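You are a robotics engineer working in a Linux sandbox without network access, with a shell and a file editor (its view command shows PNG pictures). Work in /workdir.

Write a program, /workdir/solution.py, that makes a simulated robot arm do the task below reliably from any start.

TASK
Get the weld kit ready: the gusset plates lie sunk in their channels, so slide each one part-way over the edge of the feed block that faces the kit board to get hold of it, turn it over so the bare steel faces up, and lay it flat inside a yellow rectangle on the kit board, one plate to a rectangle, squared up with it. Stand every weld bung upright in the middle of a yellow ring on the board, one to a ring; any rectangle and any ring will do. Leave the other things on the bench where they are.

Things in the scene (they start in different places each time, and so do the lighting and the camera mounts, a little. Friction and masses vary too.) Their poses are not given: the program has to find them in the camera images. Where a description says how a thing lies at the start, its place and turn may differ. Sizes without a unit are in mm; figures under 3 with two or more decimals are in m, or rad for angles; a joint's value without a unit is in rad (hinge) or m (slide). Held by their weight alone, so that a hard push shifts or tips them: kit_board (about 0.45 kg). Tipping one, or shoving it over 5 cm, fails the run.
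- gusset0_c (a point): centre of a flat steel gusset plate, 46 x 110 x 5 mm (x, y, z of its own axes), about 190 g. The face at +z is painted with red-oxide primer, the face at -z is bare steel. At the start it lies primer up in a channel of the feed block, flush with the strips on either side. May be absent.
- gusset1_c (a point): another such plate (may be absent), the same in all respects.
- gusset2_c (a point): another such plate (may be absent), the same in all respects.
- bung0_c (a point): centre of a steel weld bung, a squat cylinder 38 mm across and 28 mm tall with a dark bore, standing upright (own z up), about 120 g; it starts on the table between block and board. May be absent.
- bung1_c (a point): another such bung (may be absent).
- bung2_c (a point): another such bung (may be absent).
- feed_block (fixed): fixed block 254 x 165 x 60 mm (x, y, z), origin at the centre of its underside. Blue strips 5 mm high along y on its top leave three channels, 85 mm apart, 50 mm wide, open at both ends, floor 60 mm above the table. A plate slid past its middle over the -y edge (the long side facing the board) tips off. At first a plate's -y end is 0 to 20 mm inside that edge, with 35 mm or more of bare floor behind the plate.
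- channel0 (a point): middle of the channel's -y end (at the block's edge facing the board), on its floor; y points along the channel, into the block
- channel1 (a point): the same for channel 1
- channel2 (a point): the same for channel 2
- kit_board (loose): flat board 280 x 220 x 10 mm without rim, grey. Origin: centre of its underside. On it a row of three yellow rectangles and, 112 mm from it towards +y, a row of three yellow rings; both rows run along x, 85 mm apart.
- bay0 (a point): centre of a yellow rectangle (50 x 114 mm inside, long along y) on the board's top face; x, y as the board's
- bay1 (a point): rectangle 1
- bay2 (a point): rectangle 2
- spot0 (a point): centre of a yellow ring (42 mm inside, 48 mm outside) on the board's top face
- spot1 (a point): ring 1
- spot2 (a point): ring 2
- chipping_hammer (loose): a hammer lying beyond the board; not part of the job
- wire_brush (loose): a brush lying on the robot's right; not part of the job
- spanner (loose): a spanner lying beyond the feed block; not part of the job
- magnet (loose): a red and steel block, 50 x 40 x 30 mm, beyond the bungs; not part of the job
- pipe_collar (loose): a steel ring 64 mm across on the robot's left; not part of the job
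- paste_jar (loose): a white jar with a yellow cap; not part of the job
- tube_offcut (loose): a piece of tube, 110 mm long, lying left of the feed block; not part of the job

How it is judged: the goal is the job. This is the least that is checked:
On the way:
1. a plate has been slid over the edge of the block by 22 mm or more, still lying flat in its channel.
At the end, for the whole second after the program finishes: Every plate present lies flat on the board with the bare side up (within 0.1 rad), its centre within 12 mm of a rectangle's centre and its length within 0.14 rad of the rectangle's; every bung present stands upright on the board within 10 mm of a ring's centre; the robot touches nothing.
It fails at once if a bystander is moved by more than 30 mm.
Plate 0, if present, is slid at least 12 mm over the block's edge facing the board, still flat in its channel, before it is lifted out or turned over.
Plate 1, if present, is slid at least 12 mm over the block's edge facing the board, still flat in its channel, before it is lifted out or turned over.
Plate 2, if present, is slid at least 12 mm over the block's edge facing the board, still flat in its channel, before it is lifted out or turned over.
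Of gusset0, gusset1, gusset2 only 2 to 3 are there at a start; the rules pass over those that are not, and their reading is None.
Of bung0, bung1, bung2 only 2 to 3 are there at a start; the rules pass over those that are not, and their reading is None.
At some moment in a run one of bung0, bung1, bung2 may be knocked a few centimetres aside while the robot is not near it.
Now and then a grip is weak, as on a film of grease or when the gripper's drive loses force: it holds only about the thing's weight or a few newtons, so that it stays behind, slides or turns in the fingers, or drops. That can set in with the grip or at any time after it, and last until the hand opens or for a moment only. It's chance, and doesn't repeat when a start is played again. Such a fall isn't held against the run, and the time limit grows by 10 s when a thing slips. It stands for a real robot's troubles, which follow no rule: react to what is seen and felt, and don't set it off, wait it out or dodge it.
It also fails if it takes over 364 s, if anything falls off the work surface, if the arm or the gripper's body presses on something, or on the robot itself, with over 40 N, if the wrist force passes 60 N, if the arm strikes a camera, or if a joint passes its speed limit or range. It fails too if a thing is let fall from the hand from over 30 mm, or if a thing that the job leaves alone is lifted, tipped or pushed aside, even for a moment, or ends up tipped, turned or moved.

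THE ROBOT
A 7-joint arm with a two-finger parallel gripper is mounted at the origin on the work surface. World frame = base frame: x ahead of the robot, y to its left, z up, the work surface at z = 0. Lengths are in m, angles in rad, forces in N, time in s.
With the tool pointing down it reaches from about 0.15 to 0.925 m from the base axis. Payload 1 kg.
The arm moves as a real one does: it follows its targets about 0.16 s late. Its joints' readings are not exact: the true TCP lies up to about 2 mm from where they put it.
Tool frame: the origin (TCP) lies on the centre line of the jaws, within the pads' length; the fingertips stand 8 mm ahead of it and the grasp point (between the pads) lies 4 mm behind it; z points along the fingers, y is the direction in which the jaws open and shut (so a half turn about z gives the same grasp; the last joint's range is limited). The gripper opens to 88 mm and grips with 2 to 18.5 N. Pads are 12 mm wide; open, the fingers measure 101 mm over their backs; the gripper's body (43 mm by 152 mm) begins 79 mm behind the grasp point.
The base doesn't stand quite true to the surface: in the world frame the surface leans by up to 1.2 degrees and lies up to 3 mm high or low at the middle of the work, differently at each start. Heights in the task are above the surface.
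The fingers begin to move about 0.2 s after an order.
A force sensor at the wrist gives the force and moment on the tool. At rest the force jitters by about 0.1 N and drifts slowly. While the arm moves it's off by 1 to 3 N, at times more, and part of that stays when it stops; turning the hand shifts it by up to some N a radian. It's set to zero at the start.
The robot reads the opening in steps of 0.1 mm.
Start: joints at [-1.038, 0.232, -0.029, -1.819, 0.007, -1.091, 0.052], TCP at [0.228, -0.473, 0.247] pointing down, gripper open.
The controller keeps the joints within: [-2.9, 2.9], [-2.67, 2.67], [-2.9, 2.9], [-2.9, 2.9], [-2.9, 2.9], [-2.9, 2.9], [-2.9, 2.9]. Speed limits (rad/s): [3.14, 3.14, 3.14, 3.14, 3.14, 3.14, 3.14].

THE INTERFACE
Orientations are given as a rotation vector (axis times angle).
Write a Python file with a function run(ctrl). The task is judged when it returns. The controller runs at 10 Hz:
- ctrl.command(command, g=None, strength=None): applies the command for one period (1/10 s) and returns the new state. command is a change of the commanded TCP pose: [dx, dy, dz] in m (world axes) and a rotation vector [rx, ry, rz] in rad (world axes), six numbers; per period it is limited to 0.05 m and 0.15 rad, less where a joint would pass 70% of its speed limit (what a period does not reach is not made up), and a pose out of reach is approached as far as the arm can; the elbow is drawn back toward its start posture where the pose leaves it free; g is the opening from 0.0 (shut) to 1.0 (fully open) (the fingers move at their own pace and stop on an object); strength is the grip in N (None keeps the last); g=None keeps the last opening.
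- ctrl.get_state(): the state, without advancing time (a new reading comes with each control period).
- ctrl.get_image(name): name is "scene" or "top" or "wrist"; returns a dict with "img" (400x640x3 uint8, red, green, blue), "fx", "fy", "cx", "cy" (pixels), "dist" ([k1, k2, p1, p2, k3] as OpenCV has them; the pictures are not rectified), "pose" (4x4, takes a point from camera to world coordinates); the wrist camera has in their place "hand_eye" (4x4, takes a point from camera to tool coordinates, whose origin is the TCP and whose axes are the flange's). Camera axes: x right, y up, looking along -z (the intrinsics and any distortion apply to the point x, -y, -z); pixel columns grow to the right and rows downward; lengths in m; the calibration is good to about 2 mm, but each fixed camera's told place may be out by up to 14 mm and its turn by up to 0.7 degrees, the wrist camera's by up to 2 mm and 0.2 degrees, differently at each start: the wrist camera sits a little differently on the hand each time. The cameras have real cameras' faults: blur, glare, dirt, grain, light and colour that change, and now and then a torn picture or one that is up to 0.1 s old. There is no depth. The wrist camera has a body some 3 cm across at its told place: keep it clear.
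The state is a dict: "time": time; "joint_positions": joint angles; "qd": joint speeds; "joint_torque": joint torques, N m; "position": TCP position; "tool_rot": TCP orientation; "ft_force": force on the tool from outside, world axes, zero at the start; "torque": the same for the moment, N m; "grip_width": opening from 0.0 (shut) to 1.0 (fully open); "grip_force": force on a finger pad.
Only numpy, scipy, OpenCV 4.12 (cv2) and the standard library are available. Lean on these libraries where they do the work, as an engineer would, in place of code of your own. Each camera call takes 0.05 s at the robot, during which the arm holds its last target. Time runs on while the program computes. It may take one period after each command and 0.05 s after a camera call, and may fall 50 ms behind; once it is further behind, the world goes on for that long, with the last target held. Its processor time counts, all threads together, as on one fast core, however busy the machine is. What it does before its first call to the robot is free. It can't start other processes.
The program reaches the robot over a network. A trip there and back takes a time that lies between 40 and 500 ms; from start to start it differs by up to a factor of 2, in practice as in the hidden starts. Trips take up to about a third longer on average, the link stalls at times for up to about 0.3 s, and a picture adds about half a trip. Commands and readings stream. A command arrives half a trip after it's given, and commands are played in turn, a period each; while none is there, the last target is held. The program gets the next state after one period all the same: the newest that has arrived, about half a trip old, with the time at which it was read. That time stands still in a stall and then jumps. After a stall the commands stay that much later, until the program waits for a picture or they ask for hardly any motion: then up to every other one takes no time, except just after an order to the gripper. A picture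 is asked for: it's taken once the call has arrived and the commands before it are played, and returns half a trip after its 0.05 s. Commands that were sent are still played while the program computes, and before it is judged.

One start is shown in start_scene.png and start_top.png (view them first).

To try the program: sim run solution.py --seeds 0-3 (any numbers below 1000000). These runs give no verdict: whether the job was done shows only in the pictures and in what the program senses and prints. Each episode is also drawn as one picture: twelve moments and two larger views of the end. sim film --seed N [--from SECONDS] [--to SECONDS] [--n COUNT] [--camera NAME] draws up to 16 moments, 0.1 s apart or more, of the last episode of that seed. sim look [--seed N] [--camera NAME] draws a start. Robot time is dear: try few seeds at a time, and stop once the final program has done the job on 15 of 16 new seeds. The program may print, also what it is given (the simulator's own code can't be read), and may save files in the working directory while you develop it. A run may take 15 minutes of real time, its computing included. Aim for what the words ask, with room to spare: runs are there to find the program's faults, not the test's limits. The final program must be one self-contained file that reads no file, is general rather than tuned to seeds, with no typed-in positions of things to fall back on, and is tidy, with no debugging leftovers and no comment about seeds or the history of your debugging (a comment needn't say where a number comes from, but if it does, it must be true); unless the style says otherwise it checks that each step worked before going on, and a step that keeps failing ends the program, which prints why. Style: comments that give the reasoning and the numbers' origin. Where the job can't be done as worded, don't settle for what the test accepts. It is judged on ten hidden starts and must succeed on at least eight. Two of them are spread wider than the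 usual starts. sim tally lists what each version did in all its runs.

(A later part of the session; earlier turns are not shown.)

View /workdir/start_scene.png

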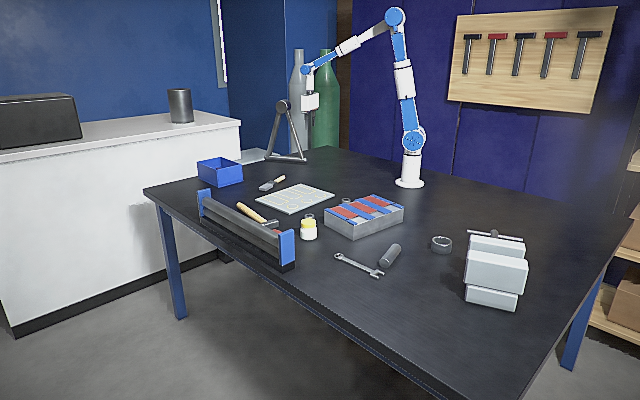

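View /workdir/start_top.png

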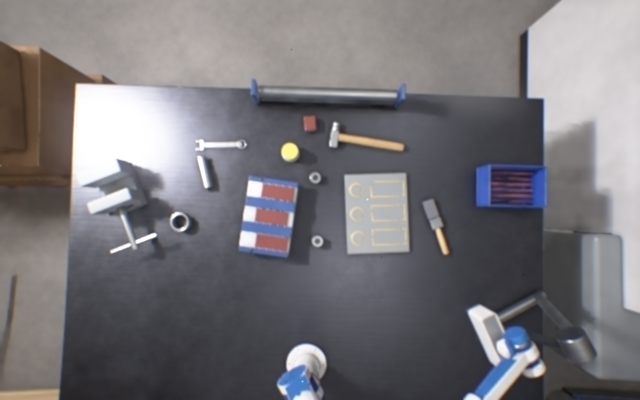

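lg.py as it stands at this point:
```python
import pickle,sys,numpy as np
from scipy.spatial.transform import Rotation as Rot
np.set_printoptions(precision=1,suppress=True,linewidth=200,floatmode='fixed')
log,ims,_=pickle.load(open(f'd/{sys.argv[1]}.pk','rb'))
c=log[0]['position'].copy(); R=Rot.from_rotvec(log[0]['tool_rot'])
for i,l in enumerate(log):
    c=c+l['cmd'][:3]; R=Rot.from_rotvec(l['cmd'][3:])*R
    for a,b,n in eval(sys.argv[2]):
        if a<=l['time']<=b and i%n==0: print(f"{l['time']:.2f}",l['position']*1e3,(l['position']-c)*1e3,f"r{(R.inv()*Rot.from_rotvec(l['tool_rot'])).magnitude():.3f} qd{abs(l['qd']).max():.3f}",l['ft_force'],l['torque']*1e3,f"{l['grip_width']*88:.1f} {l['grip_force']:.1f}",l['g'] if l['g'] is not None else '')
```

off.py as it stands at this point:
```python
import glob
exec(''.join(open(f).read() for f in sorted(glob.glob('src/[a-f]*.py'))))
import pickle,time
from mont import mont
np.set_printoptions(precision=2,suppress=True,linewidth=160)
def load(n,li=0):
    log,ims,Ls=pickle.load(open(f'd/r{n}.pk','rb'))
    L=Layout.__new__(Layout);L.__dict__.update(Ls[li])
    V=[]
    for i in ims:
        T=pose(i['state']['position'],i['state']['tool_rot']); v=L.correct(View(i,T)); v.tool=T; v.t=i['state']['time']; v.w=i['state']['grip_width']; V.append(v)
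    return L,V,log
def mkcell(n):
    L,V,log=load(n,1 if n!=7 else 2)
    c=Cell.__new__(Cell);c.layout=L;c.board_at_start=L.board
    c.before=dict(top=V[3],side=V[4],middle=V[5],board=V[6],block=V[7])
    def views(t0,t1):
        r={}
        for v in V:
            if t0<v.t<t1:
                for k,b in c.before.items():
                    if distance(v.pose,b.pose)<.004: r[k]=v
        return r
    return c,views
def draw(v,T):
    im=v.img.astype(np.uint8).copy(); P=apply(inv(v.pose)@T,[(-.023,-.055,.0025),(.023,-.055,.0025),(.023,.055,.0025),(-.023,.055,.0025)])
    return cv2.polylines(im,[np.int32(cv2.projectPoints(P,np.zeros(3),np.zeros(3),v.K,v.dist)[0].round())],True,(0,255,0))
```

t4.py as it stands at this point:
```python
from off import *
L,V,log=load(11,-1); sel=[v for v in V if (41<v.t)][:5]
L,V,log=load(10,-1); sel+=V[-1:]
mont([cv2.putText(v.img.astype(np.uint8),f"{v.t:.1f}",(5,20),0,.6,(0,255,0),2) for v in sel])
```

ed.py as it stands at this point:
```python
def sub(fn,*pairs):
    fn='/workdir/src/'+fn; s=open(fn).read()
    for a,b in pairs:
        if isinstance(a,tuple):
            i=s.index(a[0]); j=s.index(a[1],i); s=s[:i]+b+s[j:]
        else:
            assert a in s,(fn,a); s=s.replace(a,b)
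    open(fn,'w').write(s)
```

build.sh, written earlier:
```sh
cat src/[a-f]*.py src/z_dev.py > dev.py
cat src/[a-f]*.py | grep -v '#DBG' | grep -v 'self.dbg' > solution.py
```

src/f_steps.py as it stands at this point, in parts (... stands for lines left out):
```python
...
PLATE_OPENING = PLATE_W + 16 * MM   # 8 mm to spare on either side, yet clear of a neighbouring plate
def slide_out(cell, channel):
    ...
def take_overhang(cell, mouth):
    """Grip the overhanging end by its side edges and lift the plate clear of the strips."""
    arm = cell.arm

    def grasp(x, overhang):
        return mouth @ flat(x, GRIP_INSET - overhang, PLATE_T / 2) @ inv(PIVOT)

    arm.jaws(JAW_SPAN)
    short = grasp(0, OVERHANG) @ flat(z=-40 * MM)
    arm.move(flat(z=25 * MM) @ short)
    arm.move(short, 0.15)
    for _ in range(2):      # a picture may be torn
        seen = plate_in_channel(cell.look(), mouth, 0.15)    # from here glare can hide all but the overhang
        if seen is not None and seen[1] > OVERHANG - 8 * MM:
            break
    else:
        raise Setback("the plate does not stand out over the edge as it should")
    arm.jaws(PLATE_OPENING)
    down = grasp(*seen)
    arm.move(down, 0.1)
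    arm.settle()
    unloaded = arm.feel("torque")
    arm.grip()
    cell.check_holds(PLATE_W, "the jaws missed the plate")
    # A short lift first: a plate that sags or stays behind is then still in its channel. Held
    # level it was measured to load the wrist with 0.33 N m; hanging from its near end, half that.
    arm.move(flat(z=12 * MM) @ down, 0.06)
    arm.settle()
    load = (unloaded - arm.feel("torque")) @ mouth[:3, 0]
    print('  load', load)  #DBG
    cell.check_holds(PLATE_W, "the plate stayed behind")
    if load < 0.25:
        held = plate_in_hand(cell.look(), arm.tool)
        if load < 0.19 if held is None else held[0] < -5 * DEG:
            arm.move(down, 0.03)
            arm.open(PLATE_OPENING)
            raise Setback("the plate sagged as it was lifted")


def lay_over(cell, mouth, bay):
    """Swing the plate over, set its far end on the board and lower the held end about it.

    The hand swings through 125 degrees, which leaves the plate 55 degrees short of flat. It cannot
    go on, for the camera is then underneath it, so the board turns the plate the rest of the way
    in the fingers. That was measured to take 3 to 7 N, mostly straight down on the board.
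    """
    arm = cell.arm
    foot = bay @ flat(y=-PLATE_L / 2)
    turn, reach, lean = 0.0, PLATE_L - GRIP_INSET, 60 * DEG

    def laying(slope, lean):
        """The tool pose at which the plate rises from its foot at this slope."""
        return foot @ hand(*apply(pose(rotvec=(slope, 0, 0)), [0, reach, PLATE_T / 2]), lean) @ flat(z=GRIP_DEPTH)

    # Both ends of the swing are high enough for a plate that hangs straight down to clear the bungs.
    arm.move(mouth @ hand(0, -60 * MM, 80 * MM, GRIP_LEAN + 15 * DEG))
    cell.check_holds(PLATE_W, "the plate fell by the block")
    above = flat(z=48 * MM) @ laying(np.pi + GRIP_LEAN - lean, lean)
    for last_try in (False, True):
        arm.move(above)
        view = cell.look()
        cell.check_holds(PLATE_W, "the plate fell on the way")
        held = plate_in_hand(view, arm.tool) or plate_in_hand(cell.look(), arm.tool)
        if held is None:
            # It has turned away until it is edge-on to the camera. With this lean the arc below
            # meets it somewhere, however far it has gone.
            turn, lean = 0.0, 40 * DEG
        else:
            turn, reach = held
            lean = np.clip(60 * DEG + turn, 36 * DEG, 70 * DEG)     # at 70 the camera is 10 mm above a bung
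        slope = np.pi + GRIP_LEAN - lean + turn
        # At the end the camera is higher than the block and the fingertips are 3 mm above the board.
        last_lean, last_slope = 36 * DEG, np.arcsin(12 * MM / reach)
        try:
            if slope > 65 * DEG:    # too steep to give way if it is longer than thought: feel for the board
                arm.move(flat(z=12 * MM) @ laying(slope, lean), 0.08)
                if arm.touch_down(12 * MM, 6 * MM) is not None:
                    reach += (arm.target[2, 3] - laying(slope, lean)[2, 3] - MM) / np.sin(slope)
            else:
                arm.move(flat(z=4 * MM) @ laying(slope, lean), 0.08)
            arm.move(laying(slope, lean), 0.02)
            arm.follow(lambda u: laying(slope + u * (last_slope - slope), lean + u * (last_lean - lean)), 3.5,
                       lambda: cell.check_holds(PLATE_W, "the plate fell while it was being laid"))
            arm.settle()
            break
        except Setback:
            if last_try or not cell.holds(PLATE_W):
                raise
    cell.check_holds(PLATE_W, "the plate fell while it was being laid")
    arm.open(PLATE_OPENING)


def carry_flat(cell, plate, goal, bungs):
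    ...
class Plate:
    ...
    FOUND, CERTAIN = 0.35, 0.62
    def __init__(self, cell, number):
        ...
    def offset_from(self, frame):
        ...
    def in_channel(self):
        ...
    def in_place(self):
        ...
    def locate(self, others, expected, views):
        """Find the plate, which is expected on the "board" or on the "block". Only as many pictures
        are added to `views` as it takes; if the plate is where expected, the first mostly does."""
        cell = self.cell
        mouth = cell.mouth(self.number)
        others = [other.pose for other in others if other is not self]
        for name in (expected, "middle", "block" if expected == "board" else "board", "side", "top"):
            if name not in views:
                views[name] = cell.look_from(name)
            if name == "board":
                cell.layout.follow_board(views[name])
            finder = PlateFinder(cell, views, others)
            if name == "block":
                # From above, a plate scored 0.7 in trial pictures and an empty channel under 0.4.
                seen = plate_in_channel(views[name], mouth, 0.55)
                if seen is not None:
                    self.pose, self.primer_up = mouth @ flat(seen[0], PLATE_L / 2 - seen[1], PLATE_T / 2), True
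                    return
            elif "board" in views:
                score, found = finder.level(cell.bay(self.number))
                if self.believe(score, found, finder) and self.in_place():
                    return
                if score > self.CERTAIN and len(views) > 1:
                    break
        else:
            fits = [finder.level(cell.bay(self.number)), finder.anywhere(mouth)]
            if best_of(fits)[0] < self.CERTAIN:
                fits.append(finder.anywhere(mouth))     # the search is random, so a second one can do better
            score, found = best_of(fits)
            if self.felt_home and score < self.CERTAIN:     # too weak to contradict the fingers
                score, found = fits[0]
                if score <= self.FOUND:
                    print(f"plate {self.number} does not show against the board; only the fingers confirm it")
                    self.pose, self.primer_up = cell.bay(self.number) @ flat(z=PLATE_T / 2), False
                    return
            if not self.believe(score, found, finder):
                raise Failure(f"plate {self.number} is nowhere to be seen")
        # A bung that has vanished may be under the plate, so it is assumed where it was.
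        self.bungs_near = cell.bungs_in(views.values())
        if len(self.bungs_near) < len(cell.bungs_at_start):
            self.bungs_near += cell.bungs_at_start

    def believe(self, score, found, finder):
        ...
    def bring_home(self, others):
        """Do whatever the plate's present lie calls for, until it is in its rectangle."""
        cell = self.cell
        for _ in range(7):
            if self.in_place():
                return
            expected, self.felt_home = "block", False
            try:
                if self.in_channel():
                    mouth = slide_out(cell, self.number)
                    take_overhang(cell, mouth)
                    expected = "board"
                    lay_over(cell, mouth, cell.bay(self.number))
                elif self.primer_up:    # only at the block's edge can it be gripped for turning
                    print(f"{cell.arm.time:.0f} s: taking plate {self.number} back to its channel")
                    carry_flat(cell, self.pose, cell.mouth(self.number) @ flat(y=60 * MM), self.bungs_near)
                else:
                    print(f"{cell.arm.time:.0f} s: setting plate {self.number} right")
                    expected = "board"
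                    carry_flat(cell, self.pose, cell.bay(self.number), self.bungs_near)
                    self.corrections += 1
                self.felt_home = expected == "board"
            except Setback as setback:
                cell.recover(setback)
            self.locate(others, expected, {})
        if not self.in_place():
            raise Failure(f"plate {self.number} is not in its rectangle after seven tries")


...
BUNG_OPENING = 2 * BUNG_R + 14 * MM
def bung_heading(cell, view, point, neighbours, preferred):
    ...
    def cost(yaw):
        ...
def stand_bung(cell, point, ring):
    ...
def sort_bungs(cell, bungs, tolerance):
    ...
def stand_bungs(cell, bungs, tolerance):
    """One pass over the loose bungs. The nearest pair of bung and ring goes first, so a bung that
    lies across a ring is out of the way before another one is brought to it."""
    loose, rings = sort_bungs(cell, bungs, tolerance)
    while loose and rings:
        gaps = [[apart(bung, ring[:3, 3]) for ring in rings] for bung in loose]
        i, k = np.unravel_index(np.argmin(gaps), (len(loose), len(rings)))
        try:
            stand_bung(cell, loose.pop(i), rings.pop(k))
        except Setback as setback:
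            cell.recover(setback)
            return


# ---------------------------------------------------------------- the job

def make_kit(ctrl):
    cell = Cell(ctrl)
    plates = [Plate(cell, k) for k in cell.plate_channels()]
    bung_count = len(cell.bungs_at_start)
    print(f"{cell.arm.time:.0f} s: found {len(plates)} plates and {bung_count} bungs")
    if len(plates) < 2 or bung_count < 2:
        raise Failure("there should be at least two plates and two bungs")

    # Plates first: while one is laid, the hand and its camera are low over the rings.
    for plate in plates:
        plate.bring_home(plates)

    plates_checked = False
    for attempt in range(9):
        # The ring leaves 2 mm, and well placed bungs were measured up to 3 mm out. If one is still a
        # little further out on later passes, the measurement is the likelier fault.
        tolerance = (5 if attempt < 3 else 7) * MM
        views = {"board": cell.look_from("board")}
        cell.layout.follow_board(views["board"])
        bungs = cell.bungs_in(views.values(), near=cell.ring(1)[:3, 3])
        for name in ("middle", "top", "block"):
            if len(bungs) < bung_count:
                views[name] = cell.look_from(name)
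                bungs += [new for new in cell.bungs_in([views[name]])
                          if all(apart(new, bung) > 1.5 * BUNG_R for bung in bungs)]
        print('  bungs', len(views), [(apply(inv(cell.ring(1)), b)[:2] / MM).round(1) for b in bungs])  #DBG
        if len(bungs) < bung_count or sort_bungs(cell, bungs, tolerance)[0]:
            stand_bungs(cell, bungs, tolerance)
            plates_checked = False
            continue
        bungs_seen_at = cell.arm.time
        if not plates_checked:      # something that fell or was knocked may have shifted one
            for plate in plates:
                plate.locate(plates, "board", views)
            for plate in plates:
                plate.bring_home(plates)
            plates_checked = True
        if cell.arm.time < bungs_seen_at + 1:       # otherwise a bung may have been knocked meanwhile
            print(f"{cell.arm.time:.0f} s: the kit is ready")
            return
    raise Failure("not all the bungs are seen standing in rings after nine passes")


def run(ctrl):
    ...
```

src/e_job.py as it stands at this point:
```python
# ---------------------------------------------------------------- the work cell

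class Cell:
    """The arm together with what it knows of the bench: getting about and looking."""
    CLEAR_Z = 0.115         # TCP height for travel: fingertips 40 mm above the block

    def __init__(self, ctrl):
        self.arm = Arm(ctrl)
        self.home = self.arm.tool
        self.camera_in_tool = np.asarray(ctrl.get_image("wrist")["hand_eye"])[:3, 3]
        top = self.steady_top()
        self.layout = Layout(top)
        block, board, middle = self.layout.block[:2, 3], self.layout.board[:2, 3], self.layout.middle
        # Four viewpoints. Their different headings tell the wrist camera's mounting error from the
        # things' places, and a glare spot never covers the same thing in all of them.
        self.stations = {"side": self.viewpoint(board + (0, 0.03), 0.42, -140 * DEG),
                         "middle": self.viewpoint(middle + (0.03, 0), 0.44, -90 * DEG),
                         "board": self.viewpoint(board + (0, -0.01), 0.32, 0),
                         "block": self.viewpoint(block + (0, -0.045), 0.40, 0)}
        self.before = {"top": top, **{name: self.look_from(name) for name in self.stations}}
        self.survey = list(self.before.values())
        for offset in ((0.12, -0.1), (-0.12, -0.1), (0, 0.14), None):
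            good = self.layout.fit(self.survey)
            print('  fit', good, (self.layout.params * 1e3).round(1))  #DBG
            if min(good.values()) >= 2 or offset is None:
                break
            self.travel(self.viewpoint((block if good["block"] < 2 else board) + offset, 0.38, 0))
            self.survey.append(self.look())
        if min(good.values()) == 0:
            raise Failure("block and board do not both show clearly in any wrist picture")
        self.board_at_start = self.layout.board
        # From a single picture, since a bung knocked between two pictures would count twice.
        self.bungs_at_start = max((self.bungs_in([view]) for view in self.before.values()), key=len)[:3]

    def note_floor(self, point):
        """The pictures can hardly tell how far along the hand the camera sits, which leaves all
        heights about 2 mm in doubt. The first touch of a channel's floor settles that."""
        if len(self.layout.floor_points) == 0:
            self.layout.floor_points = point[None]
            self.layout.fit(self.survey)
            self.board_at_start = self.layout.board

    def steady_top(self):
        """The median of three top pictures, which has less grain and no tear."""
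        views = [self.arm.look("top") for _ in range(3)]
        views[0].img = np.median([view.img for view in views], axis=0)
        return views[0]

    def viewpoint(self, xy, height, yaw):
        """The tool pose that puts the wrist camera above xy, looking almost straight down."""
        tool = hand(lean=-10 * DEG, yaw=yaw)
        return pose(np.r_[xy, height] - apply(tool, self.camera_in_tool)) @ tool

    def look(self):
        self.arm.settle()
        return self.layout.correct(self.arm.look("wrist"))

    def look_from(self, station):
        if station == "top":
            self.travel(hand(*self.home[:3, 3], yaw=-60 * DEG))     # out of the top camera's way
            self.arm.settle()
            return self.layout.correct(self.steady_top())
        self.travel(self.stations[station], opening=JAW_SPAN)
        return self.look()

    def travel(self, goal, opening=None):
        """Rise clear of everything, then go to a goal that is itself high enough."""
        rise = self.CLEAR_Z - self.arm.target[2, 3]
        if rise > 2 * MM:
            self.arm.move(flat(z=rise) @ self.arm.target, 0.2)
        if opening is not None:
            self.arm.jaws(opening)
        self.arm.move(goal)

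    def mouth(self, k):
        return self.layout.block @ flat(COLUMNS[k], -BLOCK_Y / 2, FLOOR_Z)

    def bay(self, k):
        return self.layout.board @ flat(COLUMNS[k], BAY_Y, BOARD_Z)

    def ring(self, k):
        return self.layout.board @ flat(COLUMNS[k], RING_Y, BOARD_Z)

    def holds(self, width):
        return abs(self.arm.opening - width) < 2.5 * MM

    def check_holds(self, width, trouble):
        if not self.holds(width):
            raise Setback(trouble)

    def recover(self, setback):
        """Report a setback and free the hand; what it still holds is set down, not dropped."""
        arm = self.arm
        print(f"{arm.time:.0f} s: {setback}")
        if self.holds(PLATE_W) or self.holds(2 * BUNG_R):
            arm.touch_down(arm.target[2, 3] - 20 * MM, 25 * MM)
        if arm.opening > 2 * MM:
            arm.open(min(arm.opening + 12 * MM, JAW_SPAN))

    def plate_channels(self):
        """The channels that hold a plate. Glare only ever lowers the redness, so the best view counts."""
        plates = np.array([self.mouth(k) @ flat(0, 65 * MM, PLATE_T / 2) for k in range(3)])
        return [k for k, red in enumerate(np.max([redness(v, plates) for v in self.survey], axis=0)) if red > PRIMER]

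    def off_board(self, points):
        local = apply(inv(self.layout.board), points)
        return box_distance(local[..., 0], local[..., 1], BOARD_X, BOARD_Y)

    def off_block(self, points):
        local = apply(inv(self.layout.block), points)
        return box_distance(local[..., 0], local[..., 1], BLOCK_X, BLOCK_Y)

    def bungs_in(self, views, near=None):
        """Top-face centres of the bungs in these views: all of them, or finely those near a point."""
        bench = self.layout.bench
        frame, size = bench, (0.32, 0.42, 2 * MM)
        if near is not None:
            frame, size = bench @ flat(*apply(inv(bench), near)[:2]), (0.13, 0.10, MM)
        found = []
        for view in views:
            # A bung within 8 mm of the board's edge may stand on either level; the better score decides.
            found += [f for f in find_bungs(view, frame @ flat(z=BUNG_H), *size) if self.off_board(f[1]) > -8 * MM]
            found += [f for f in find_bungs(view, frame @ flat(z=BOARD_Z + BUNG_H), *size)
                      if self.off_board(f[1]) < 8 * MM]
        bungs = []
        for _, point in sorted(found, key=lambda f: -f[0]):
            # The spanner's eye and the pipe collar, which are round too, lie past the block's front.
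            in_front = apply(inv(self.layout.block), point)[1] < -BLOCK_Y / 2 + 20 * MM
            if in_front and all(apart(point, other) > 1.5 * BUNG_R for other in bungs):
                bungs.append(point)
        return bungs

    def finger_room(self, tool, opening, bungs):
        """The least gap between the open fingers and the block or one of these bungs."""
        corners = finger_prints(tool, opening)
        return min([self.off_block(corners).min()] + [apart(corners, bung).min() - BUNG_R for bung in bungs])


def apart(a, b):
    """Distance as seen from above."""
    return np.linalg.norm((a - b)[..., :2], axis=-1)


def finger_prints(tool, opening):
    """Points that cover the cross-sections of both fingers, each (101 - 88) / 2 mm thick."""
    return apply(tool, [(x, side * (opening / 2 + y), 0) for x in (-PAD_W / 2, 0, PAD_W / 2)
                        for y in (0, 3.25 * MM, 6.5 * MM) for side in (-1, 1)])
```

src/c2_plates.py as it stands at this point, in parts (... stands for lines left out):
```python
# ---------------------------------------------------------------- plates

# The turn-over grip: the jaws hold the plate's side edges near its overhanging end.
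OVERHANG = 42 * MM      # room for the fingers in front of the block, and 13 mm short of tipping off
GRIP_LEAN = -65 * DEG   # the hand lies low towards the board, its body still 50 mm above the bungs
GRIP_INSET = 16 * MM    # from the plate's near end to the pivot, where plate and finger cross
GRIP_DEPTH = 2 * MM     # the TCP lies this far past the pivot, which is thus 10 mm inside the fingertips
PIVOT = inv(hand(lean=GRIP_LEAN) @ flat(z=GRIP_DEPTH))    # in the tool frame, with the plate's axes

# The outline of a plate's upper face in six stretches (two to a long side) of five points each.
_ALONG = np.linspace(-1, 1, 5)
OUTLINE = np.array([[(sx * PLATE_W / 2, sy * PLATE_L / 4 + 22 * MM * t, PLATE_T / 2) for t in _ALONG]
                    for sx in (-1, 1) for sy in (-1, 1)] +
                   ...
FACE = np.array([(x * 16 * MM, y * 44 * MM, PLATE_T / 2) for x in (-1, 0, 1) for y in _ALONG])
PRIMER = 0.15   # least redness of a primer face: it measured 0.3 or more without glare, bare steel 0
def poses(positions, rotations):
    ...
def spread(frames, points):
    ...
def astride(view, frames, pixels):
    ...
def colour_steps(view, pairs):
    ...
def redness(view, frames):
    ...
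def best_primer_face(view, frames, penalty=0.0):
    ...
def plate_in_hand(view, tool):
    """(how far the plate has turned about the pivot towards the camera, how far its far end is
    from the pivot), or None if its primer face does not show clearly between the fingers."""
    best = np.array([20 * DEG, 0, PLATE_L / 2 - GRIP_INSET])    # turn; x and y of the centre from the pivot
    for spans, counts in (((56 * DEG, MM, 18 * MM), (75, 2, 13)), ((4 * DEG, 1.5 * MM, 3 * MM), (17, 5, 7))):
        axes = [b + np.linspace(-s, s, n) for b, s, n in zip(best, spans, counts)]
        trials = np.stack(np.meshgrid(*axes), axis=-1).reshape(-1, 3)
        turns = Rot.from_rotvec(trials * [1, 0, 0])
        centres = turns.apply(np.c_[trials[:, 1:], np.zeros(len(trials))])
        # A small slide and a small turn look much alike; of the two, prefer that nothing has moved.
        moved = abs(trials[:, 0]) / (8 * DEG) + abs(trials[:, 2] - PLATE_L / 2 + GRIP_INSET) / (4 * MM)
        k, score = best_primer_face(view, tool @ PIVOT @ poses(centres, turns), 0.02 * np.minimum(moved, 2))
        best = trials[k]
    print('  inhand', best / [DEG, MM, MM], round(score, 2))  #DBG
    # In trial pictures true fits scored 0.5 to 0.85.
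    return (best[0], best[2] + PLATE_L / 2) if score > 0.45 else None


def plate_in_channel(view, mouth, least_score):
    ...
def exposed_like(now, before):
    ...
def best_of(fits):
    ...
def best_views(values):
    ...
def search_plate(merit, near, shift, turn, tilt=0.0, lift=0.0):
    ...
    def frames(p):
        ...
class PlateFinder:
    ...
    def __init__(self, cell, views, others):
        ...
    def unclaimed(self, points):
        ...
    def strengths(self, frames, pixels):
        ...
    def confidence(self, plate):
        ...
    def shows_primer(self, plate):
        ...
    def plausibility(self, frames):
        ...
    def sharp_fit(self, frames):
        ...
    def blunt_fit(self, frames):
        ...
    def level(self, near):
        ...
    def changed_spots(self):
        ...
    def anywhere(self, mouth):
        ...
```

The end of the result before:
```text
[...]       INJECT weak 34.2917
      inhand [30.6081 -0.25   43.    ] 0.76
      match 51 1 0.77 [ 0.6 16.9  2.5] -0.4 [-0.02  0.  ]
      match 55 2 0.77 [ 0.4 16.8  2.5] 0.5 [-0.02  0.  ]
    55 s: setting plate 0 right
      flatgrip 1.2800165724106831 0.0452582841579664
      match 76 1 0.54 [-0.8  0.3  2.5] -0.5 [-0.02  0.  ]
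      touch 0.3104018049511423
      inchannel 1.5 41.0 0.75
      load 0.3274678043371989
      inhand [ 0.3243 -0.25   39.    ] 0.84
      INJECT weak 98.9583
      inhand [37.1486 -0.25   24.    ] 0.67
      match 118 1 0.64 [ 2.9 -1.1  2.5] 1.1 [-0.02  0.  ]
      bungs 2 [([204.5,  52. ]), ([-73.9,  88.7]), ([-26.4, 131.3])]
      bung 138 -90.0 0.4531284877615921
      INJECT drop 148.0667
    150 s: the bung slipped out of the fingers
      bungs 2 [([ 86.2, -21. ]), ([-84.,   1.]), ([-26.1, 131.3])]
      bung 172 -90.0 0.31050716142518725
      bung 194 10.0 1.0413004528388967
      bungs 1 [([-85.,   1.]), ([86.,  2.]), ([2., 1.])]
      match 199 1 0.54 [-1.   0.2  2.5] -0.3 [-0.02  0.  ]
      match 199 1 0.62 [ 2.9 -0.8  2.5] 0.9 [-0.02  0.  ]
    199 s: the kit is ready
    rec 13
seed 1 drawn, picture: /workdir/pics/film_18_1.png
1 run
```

```bash
cd /workdir; python3 lg.py r12 '[(31,36.5,2)]'; echo; python3 lg.py r13 '[(99,104,1)]' | cut -c1-150; cat > t4.py <<'E'
from off import *
L,V,log=load(12,-1); sel=[v for v in V if (33<v.t<36 or 45<v.t<50)]+V[-1:]
L,V,log=load(13,-1); sel+=[v for v in V if (49<v.t<52 or 102<v.t<108)]+V[-1:]
mont([cv2.putText(v.img.astype(np.uint8),f"{v.t:.1f}",(5,20),0,.6,(0,255,0),2) for v in sel])
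E
python3 t4.py
```

View /workdir/d/m.png

```text
31.03 [482.6  76.1  77.9] [ -3.4 -35.2  14.5] r0.002 qd0.068 [ 0.5 -2.2 -0.6] [-414.0  -25.8   50.6] 63.8 0.0 
31.25 [484.0  89.2  72.6] [ -2.3 -24.3  10.1] r0.002 qd0.138 [-0.3 -2.4 -1.4] [-425.0  -20.6   62.1] 62.0 0.0 
31.46 [485.4 105.1  66.2] [-0.8 -8.3  3.7] r0.002 qd0.107 [ 0.5 -2.1 -1.3] [-449.5  -30.2   46.2] 62.0 0.0 
31.60 [485.9 111.3  63.7] [-0.3 -2.1  1.2] r0.002 qd0.042 [-0.3 -1.9 -1.2] [-432.9  -21.2   54.4] 62.0 0.0 
31.85 [486.4 112.8  62.9] [ 0.2 -0.7  0.4] r0.001 qd0.004 [ 0.1 -2.0 -1.0] [-426.1  -27.2   57.9] 62.0 0.0 
32.06 [486.5 112.9  62.9] [ 0.2 -0.6  0.4] r0.001 qd0.002 [ 0.0 -1.7 -0.9] [-436.4  -16.5   50.5] 62.0 0.0 
32.26 [486.4 113.1  62.9] [ 0.2 -0.4  0.4] r0.001 qd0.002 [ 0.2 -2.0 -1.0] [-444.0  -19.5   66.3] 62.0 0.0 0.0
32.37 [486.4 113.2  62.9] [ 0.2 -0.3  0.4] r0.001 qd0.001 [ 0.1 -1.8 -1.1] [-440.2  -19.7   70.3] 62.0 0.0 
32.65 [486.4 113.4  62.9] [ 0.2 -0.1  0.4] r0.001 qd0.001 [-0.1 -2.0 -1.0] [-424.3  -12.3   53.9] 62.0 0.0 
32.84 [486.3 113.5  63.0] [0.1 0.1 0.5] r0.002 qd0.010 [ 0.8 -1.1 -2.3] [-533.2  -44.1  -91.6] 45.7 18.6 
33.02 [486.3 113.4  63.0] [ 0.1 -0.1  0.5] r0.002 qd0.005 [-0.1 -1.7 -1.1] [-409.2  -40.2   79.4] 45.7 15.6 
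33.24 [486.2 113.3  63.0] [ 0.0 -0.2  0.5] r0.002 qd0.002 [ 0.0 -1.6 -0.6] [-323.9  -54.5   71.4] 45.8 10.5 
33.45 [486.2 113.1  62.9] [ 0.0 -0.3 -8.4] r0.002 qd0.002 [ 0.1 -1.4 -0.4] [-300.4  -40.2   63.3] 45.8 10.5 
33.64 [486.2 113.1  62.8] [  0.0  -0.4 -11.6] r0.001 qd0.001 [ 0.1 -1.4 -0.3] [-302.6  -43.1   60.9] 45.8 10.5 
33.85 [486.4 112.7  65.7] [ 0.2 -0.8 -8.8] r0.003 qd0.095 [-0.0 -1.6 -2.4] [-575.7  -41.7   48.5] 45.8 10.5 
33.94 [486.6 112.5  69.9] [ 0.4 -1.0 -4.5] r0.002 qd0.099 [ 0.1 -2.1 -1.6] [-565.9  -26.8   60.2] 45.8 10.5 
34.24 [486.5 112.8  74.6] [ 0.3 -0.7  0.1] r0.001 qd0.005 [ 0.4 -1.4 -1.9] [-579.7  -28.2    7.6] 45.7 10.5 
34.46 [486.3 113.1  74.8] [ 0.1 -0.3  0.3] r0.001 qd0.003 [ 0.5 -1.7 -2.3] [-582.9  -31.2   34.8] 45.7 10.5 
34.64 [486.2 113.0  74.8] [ 0.0 -0.4  0.3] r0.001 qd0.005 [ 0.1 -1.5 -1.8] [-562.4  -25.7   51.4] 45.6 10.5 
34.85 [486.3 113.3  75.2] [ 0.1 -0.2  0.8] r0.002 qd0.002 [ 0.5 -1.8 -0.4] [-359.3  -27.7   39.7] 3.3 0.2 
35.60 [486.2 113.0  75.0] [  1.4  13.3 -22.6] r0.094 qd0.000 [ 0.1 -1.6 -0.3] [-271.7  -35.3   37.8] 0.5 0.5 
35.80 [486.2 112.6  75.2] [  3.5  34.2 -58.1] r0.234 qd0.104 [ 0.5 -1.3 -1.0] [-340.6  -16.2   57.4] 0.5 0.2 
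35.99 [485.2 102.7  89.7] [  3.0  28.3 -50.4] r0.197 qd0.602 [-0.1 -2.6 -1.6] [-428.4  -43.3   43.2] 0.4 0.0 1.0
36.21 [482.8  82.8 125.7] [ -0.0  17.2 -15.0] r0.073 qd0.528 [ 0.7 -2.6  0.3] [-376.0  -38.4   37.8] 0.4 0.0 
36.41 [482.3  74.8 139.4] [-2.2 33.8 -2.6] r0.055 qd0.095 [ 0.8 -2.0 -0.7] [-369.2   -9.3   60.6] 3.1 0.0 

99.04 [ 589.6 -248.1  134.0] [-0.0 -0.1 11.8] r0.002 qd0.001 [-0.7  1.5 -2.8] [577.3 -14.9  -3.3] 45.7 18.5 0
99.15 [ 589.6 -248.0  133.8] [ 0.0 -0.1 18.6] r0.003 qd0.019 [-0.4  1.6 -2.1] [580.8  -8.5   1.5] 45.7 18.5 
99.26 [ 589.6 -248.2  133.2] [ 0.0 -0.2 25.2] r0.004 qd0.057 [-1.0  1.1 -1.7] [505.9   6.0 -15.8] 45.9 2.0 
99.33 [ 589.7 -248.3  131.1] [ 0.1 -0.3 30.1] r0.005 qd0.081 [-0.8  1.0 -2.6] [521.1  -0.8  -2.6] 45.9 2.0 
99.46 [ 589.7 -247.9  123.3] [ 0.1  0.1 28.2] r0.005 qd0.117 [-0.0  1.9 -2.9] [586.4   5.7   3.7] 45.9 2.0 
99.55 [ 589.8 -247.8  116.9] [ 0.2  0.2 25.8] r0.005 qd0.129 [-0.2  2.4 -2.8] [555.8  -1.8   4.8] 45.9 2.0 
99.60 [ 589.7 -247.9  113.5] [ 0.0  0.1 23.8] r0.004 qd0.125 [ 0.3  1.2 -2.5] [529.0   1.8  10.7] 45.9 2.0 
99.74 [ 589.5 -248.7  105.0] [-0.1 -0.7 16.0] r0.001 qd0.122 [-0.8  1.6  4.0] [-364.0   16.9   15.2] 45.9 2.0 
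99.87 [ 589.5 -249.9   99.3] [-0.1 -1.9 11.7] r0.004 qd0.096 [-0.8  0.8  3.5] [-346.9   71.7  -70.3] 45.9 2.0 0
99.91 [ 589.5 -250.1   97.4] [-0.1 -2.1 11.2] r0.004 qd0.079 [-0.7  1.0  2.8] [-352.3   86.2  -75.8] 45.9 2.0 
100.02 [ 589.4 -249.6   93.2] [-0.2 -1.6  7.6] r0.003 qd0.046 [-0.6  1.5  2.7] [-345.7   86.6  -93.8] 45.9 2.0 
100.16 [ 589.4 -250.4   92.5] [-0.2 -2.6  7.0] r0.006 qd0.027 [-1.9  1.0  7.4] [-976.5  186.8 -151.2] 45.5 18.5 
100.24 [ 589.4 -251.1   92.4] [-0.3 -3.8  7.2] r0.010 qd0.028 [-1.5  0.8  9.1] [-1203.8   220.5  -169.6] 45.5 18.5 
100.33 [ 589.3 -251.9   92.3] [-0.3 -5.3  7.6] r0.017 qd0.023 [-1.8  1.3 10.0] [-1403.7   226.0  -150.6] 45.5 18.5 
100.45 [ 589.2 -252.5   92.2] [-0.4 -6.9  8.2] r0.024 qd0.012 [-2.0  1.2 11.7] [-1584.1   237.2  -142.6] 45.5 18.5 
100.55 [ 589.2 -252.8   92.1] [-0.4 -8.4  9.0] r0.033 qd0.013 [-1.4  1.2 12.7] [-1775.2   195.5   -72.6] 45.5 18.5 
100.63 [ 589.2 -253.1   92.0] [ -0.4 -10.1  10.0] r0.042 qd0.017 [-0.9  0.7 14.3] [-1989.2   112.6     8.0] 45.5 18.5 
100.76 [ 589.2 -253.0   92.0] [ -0.4 -11.6  11.3] r0.050 qd0.028 [-1.3  0.6 14.6] [-2121.4   158.0   -39.4] 45.5 18.5 
100.85 [ 589.2 -252.7   92.0] [ -0.4 -13.1  12.7] r0.058 qd0.037 [-1.1  0.3 15.5] [-2261.2   157.9   -47.1] 45.5 18.5 
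100.96 [ 589.1 -252.2   92.0] [ -0.5 -14.5  14.3] r0.066 qd0.044 [-0.9 -0.0 17.0] [-2460.5   129.4    21.8] 45.5 18.5 
101.07 [ 589.1 -251.6   92.0] [ -0.5 -15.9  16.1] r0.073 qd0.051 [-1.1 -0.8 18.7] [-2755.6   160.3    -6.0] 45.5 18.5 
101.13 [ 589.1 -251.4   92.0] [ -0.5 -17.7  18.1] r0.082 qd0.059 [-1.6 -0.6 20.2] [-2969.8   185.5    -2.2] 45.5 18.5 
101.25 [ 589.0 -250.8   92.0] [ -0.5 -19.3  20.2] r0.088 qd0.069 [-1.0 -1.2 21.9] [-3400.5   240.2   -30.5] 45.5 18.5 
101.36 [ 589.0 -250.4   91.9] [ -0.5 -21.0  22.4] r0.094 qd0.075 [-1.4 -2.1 24.6] [-3826.8   300.1   -37.7] 45.5 18.5 
101.46 [ 588.9 -250.1   91.8] [ -0.5 -22.7  24.7] r0.100 qd0.083 [-1.5 -2.9 26.5] [-4270.6   359.4   -34.7] 45.5 18.5 
101.53 [ 589.1 -249.7   91.6] [ -0.4 -24.4  27.1] r0.108 qd0.077 [-0.8 -3.2 27.5] [-4402.5   326.6   -60.7] 45.5 18.5 
101.58 [ 589.1 -249.4   91.4] [ -0.3 -26.1  29.6] r0.120 qd0.091 [-1.8 -3.3 30.0] [-4766.1   386.5   -79.1] 45.5 18.5 
101.73 [ 589.3 -248.4   90.5] [ -0.2 -19.6  23.2] r0.060 qd0.084 [-1.9 -2.7 33.3] [-5205.7   468.3  -176.2] 45.6 18.5 
101.85 [ 589.4 -247.5   89.6] [-0.2 -8.6 12.0] r0.044 qd0.091 [-3.1 -2.9 38.0] [-5669.6   542.6  -290.9] 45.6 18.5 
101.96 [ 589.5 -245.6   87.2] [-0.1 -1.2  4.1] r0.102 qd0.093 [-4.5 -1.6 40.0] [-5913.3   740.6  -468.2] 45.6 18.5 
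102.05 [ 589.5 -245.0   86.3] [-0.1 -0.6  3.2] r0.111 qd0.004 [-4.8 -1.8 39.0] [-5660.0   862.0  -537.2] 45.6 18.6 
102.14 [ 589.5 -245.3   86.4] [-0.1 -0.9  3.3] r0.102 qd0.227 [-6.2 -0.5 32.4] [-4583.1  1004.2  -699.5] 45.6 18.6 
102.23 [ 589.5 -246.3   86.5] [-0.1 -1.9  3.4] r0.067 qd0.334 [-4.0  0.8 20.8] [-2895.7   494.4  -455.4] 45.6 18.5 
102.34 [ 589.9 -246.9   86.3] [ 0.3 -2.5  3.2] r0.026 qd0.196 [-2.1  1.8 13.2] [-1764.7   191.3  -259.3] 45.5 18.5 
102.46 [ 590.1 -246.9   86.4] [ 0.5 -2.5  3.3] r0.007 qd0.059 [-2.0  1.9 10.9] [-1342.2   183.7  -233.7] 45.5 18.5 
102.54 [ 590.2 -246.8   86.4] [ 0.6 -2.4  3.3] r0.005 qd0.027 [-2.0  2.2 10.5] [-1201.3   169.3  -239.3] 45.5 18.5 
102.63 [ 590.2 -246.8   86.4] [ 0.6 -2.4  3.3] r0.005 qd0.013 [-1.9  1.8  9.3] [-1071.3   137.7  -201.3] 45.5 18.5 
102.73 [ 590.2 -246.8   86.5] [ 0.6 -2.4  3.4] r0.005 qd0.007 [-1.2  2.4  8.5] [-912.8  104.6 -172.9] 45.5 18.5 
102.85 [ 590.2 -246.8   86.5] [ 0.6 -1.5 -9.7] r0.005 qd0.006 [-1.5  1.9  7.4] [-813.3   94.9 -148.9] 45.5 18.5 
102.92 [ 590.2 -246.8   86.5] [  0.6   0.3 -34.0] r0.011 qd0.009 [-1.3  2.2  8.0] [-789.4   64.1 -141.9] 45.5 18.5 
103.07 [ 590.3 -246.6   86.5] [  0.6   1.4 -47.1] r0.015 qd0.008 [-1.3  2.3  8.3] [-903.7   93.8 -165.2] 45.5 18.5 
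103.12 [ 590.3 -246.5   86.5] [  0.7   1.5 -47.1] r0.014 qd0.012 [-1.4  2.3  8.5] [-884.4   79.2 -146.1] 45.5 18.5 
103.26 [ 589.6 -244.3   89.2] [  0.0   3.7 -44.4] r0.019 qd0.194 [-0.5  1.1 -3.3] [641.6  12.1  -5.0] 45.6 18.5 
103.35 [ 588.8 -244.5  103.0] [ -0.8   3.5 -30.6] r0.016 qd0.295 [-0.1  1.2 -2.9] [585.1  -4.6  18.0] 45.6 18.5 
103.46 [ 588.9 -246.4  122.0] [ -0.7   1.6 -11.6] r0.008 qd0.198 [-0.5  2.5 -1.9] [497.4  12.9 -12.4] 45.6 18.5 
103.56 [ 589.3 -247.6  130.6] [-0.3  0.4 -3.0] r0.004 qd0.055 [-0.4  1.3 -1.7] [486.7  -4.6  20.8] 45.6 18.5 
103.63 [ 589.2 -247.7  132.1] [-0.4  0.3 -1.5] r0.003 qd0.026 [-0.3  1.5 -2.2] [530.3   9.4  -4.9] 45.6 18.5 
103.75 [ 589.0 -247.9  132.9] [-0.6  0.1 -0.7] r0.002 qd0.012 [-1.0  1.4 -2.5] [541.6  -4.6  -5.0] 45.6 18.5 
103.86 [ 589.2 -248.0  133.6] [-0.4 -0.0 -0.0] r0.001 qd0.009 [-0.7  1.9 -2.7] [564.2   8.1  10.9] 45.6 18.5 
103.94 [ 589.3 -248.1  134.1] [-0.3 -0.1  0.5] r0.001 qd0.009 [-0.7  1.8 -2.7] [544.1  -1.5  -0.6] 45.6 18.5
```

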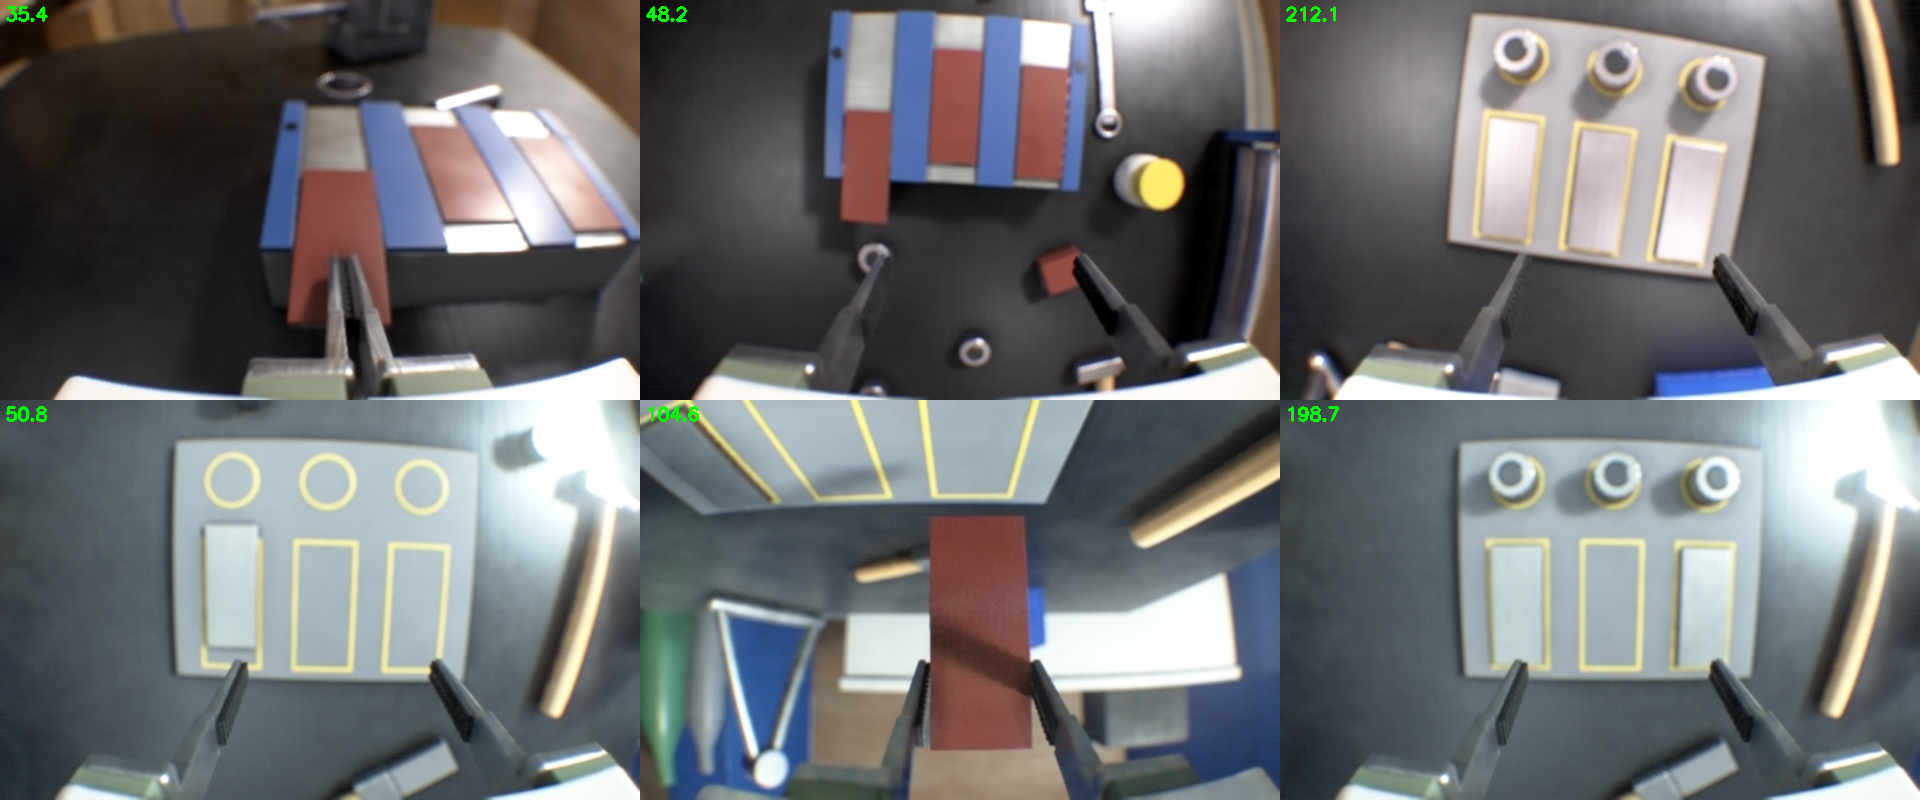

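```bash
cd /workdir; python3 - <<'E'
from ed import sub
sub('f_steps.py',
(('    cell.check_holds(PLATE_W, "the plate stayed behind")','def lay_over'),'''    firm = load > 0.25
    if not firm:    # a light plate, or a sagging one: the camera decides, unless glare blinds it
        held = plate_in_hand(cell.look(), arm.tool)
        firm = load > 0.19 if held is None else abs(held[0]) < 5 * DEG and abs(held[1] - GRIP_REACH) < 5 * MM
    cell.check_holds(PLATE_W, "the plate stayed behind")
    if not firm or arm.state["grip_force"] < 0.75 * FULL_GRIP:
        arm.move(down, 0.03)
        arm.open(PLATE_OPENING)
        raise Setback("the grip gave way as the plate was lifted")


'''),
('0.33 N m; hanging from its near end, half that.','0.3 to 0.4 N m; a sagging one gives about half.'),
('0.0, PLATE_L - GRIP_INSET, 60','0.0, GRIP_REACH, 60'),
('''    # Both ends of the swing''','''    def check_laying():
        cell.check_holds(PLATE_W, "the plate fell while it was being laid")
        if not last_try and arm.state["ft_force"][2] > 14:      # twice what the turn takes
            raise Setback("the plate has swung upright and jams against the board")

    # Both ends of the swing'''),
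('''3.5,
                       lambda: cell.check_holds(PLATE_W, "the plate fell while it was being laid"))''','''
                       3.5, check_laying)'''),('lean)), \n','lean)),\n'),
('''        except Setback:
            if last_try or not cell.holds(PLATE_W):
                raise
''','''        except Setback as setback:
            if last_try or not cell.holds(PLATE_W):
                raise
            cell.report(setback)
'''),
('print(f"{cell.arm.time:.0f} s: ','cell.report(f"'),('print(f"plate {self','cell.report(f"plate {self'),
(('def make_kit','def run('),'''def find_all_bungs(cell, count, views):
    """The bungs, from the picture of the board and as many further ones as it takes to see `count`."""
    bungs = cell.bungs_in([views["board"]], near=cell.ring(1)[:3, 3])
    for name in ("middle", "top", "block"):
        if len(bungs) < count:
            views[name] = cell.look_from(name)
            bungs += [new for new in cell.bungs_in([views[name]])
                      if all(apart(new, bung) > 1.5 * BUNG_R for bung in bungs)]
    print('  bungs', len(views), [(apply(inv(cell.ring(1)), b)[:2] / MM).round(1) for b in bungs])  #DBG
    return bungs


def report_kit(cell, plates, bungs):
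    x, y, _, turn = np.transpose([plate.offset_from(cell.bay(plate.number)) for plate in plates])
    off_ring = max(min(apart(bung, cell.ring(k)[:3, 3]) for k in range(3)) for bung in bungs)
    cell.report(f"the kit is ready: {len(plates)} plates within {np.hypot(x, y).max() / MM:.1f} mm and "
                f"{abs(turn).max() / DEG:.1f} degrees, {len(bungs)} bungs within {off_ring / MM:.1f} mm")


def make_kit(ctrl):
    cell = Cell(ctrl)
    plates = [Plate(cell, k) for k in cell.plate_channels()]
    # One picture may miss a bung, and several may show a knocked one twice: the count lies between.
    fewest, most = len(cell.bungs_at_start), min(3, len(cell.bungs_in(cell.survey)))
    cell.report(f"found {len(plates)} plates and {fewest} bungs")
    if len(plates) < 2 or most < 2:
        raise Failure("there should be at least two plates and two bungs")

    # Plates first: while one is laid, the hand and its camera are low over the rings.
    for plate in plates:
        plate.bring_home(plates)

    plates_checked, fruitless = False, 0
    for attempt in range(9):
        # The ring leaves 2 mm, and well placed bungs were measured up to 3 mm out. If one is still a
        # little further out on later passes, the measurement is the likelier fault.
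        tolerance = (5 if attempt < 3 else 7) * MM
        views = {"board": cell.look_from("board")}
        cell.layout.follow_board(views["board"])
        bungs = find_all_bungs(cell, most if attempt == 0 else fewest, views)
        fewest = max(fewest, min(len(bungs), most))
        if sort_bungs(cell, bungs, tolerance)[0]:
            stand_bungs(cell, bungs, tolerance)
            plates_checked = False
        elif len(bungs) < fewest:
            fruitless += 1
            if fruitless == 2:
                raise Failure("one of the bungs is not to be seen standing upright anywhere")
        else:
            bungs_seen_at = cell.arm.time
            if not plates_checked:      # something that fell or was knocked may have shifted one
                for plate in plates:
                    plate.locate(plates, "board", views)
                for plate in plates:
                    plate.bring_home(plates)
                plates_checked = True
            if cell.arm.time == bungs_seen_at:      # no new readings; otherwise check the bungs again
                return report_kit(cell, plates, bungs)
    raise Failure("the bungs are not all in rings after nine passes")


'''))
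sub('e_job.py',('''        print(f"{arm.time:.0f} s: {setback}")''','        self.report(setback)'),
('    def recover','''    def report(self, message):
        print(f"{self.arm.time:.0f} s: {message}")

    def recover'''))
sub('c2_plates.py',('GRIP_DEPTH = 2','GRIP_REACH = PLATE_L - GRIP_INSET\nGRIP_DEPTH = 2'),
('best = np.array([20 * DEG, 0, PLATE_L / 2 - GRIP_INSET])    # turn; x and y of the centre from the pivot','''# Turn, and x and y of the centre from the pivot. The search reaches furthest the way that
    # gravity turns the plate and the way that the board pushes it back.
    best = np.array([20 * DEG, 0, GRIP_REACH - PLATE_L / 2 - 6 * MM])'''),('18 * MM), (75, 2, 13)','24 * MM), (75, 2, 17)'))
sub('e_job.py',('(0.32, 0.42, 2 * MM)','(0.36, 0.42, 2 * MM)'))
E
python3 - <<'E'
from off import *
for n in (13,6,7):
    L,V,_=load(n,1); A=[];b=[]
    for v in V[3:10]:
        hsv=cv2.cvtColor(v.img.astype(np.uint8),cv2.COLOR_RGB2HSV); m=np.uint8((hsv[...,0]>22)&(hsv[...,0]<38)&(hsv[...,1]>80)&(hsv[...,2]>150))
        m=cv2.morphologyEx(m,cv2.MORPH_OPEN,np.ones((9,9),np.uint8)); k,_,st,c=cv2.connectedComponentsWithStats(m)
        if k!=2 or st[1,0]<3 or st[1,1]<3 or st[1,0]+st[1,2]>637: continue
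        d=v.pose[:3,:3]@np.r_[cv2.undistortPoints(c[1][None,None],v.K,v.dist).ravel(),1]; d/=np.linalg.norm(d); P=np.eye(3)-np.outer(d,d); A.append(P);b.append(P@v.pose[:3,3])
    if len(A)>1: print(len(A),apply(inv(L.block),np.linalg.lstsq(np.vstack(A),np.hstack(b))[0])*1e3)
E
sh build.sh
mk(){ (cat dev.py inj.py; echo "PLAN=$2") > i$1.py; sim run i$1.py --seeds $1 | sed 's/np.float64//g;s/array//g;s/np.int64//g'; }
mk 5 "{1:('drop',25,5)}"
```

```text
2 [242.43 -62.59  50.88]
seed 5: ran (95.76 s, 7.69 s of it while the program computed)
  peaks (forces smoothed over 0.04 s; joint_speed as a share of its limit): {'wrist_N': 54.57, 'joint_speed': 0.49}
  printed:
      fit {'board': (3), 'block': (2)} [  -3.2   18.3    7.    31.1  283.4  -51.5  -33.9 -283.4 -135.7   -4.3    0.2   -5.6   -0.3    3.4   -9.6   -1.1    1.1   -0.6   -2.    -0.4   -4.1]
    17 s: found 3 plates and 3 bungs
      touch 0.22937534865612175
      inchannel 3.0 40.0 0.7
      load 0.29547255062855454
      INJECT drop 35.1417
    40 s: the plate fell on the way
      match 43 1 0.0 [ 12.8 -13.3   2.5] 4.5 [-0.01  0.02]
      match 48 2 0.0 [4.3 5.  2.5] -0.1 [-0.01  0.02]
      inchannel -1.5 -3.0 0.43
      match 57 4 0.0 [ 17.8 -19.7   2.5] -5.6 [-0.01  0.02]
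      match 62 5 0.03 [4.2 3.2 2.5] -0.0 [-0.01  0.02]
      anywhere [((0.3), ([ 0.6116, -0.1091, -0.0005])), ((0.65), ([0.4845, 0.0848, 0.0243]))]
      match 62 5 0.65 [  1.8 470.   14.1] 5.2 [ 0.  -0.3]
    62 s: taking plate 0 back to its channel
      flatgrip -8.40273987879428 0.0454640036314117
    93 s: the hand ran into something
    Stopped: the hand ran into something
    rec 14
seed 5 drawn, picture: /workdir/pics/film_19_5.png
1 run
```

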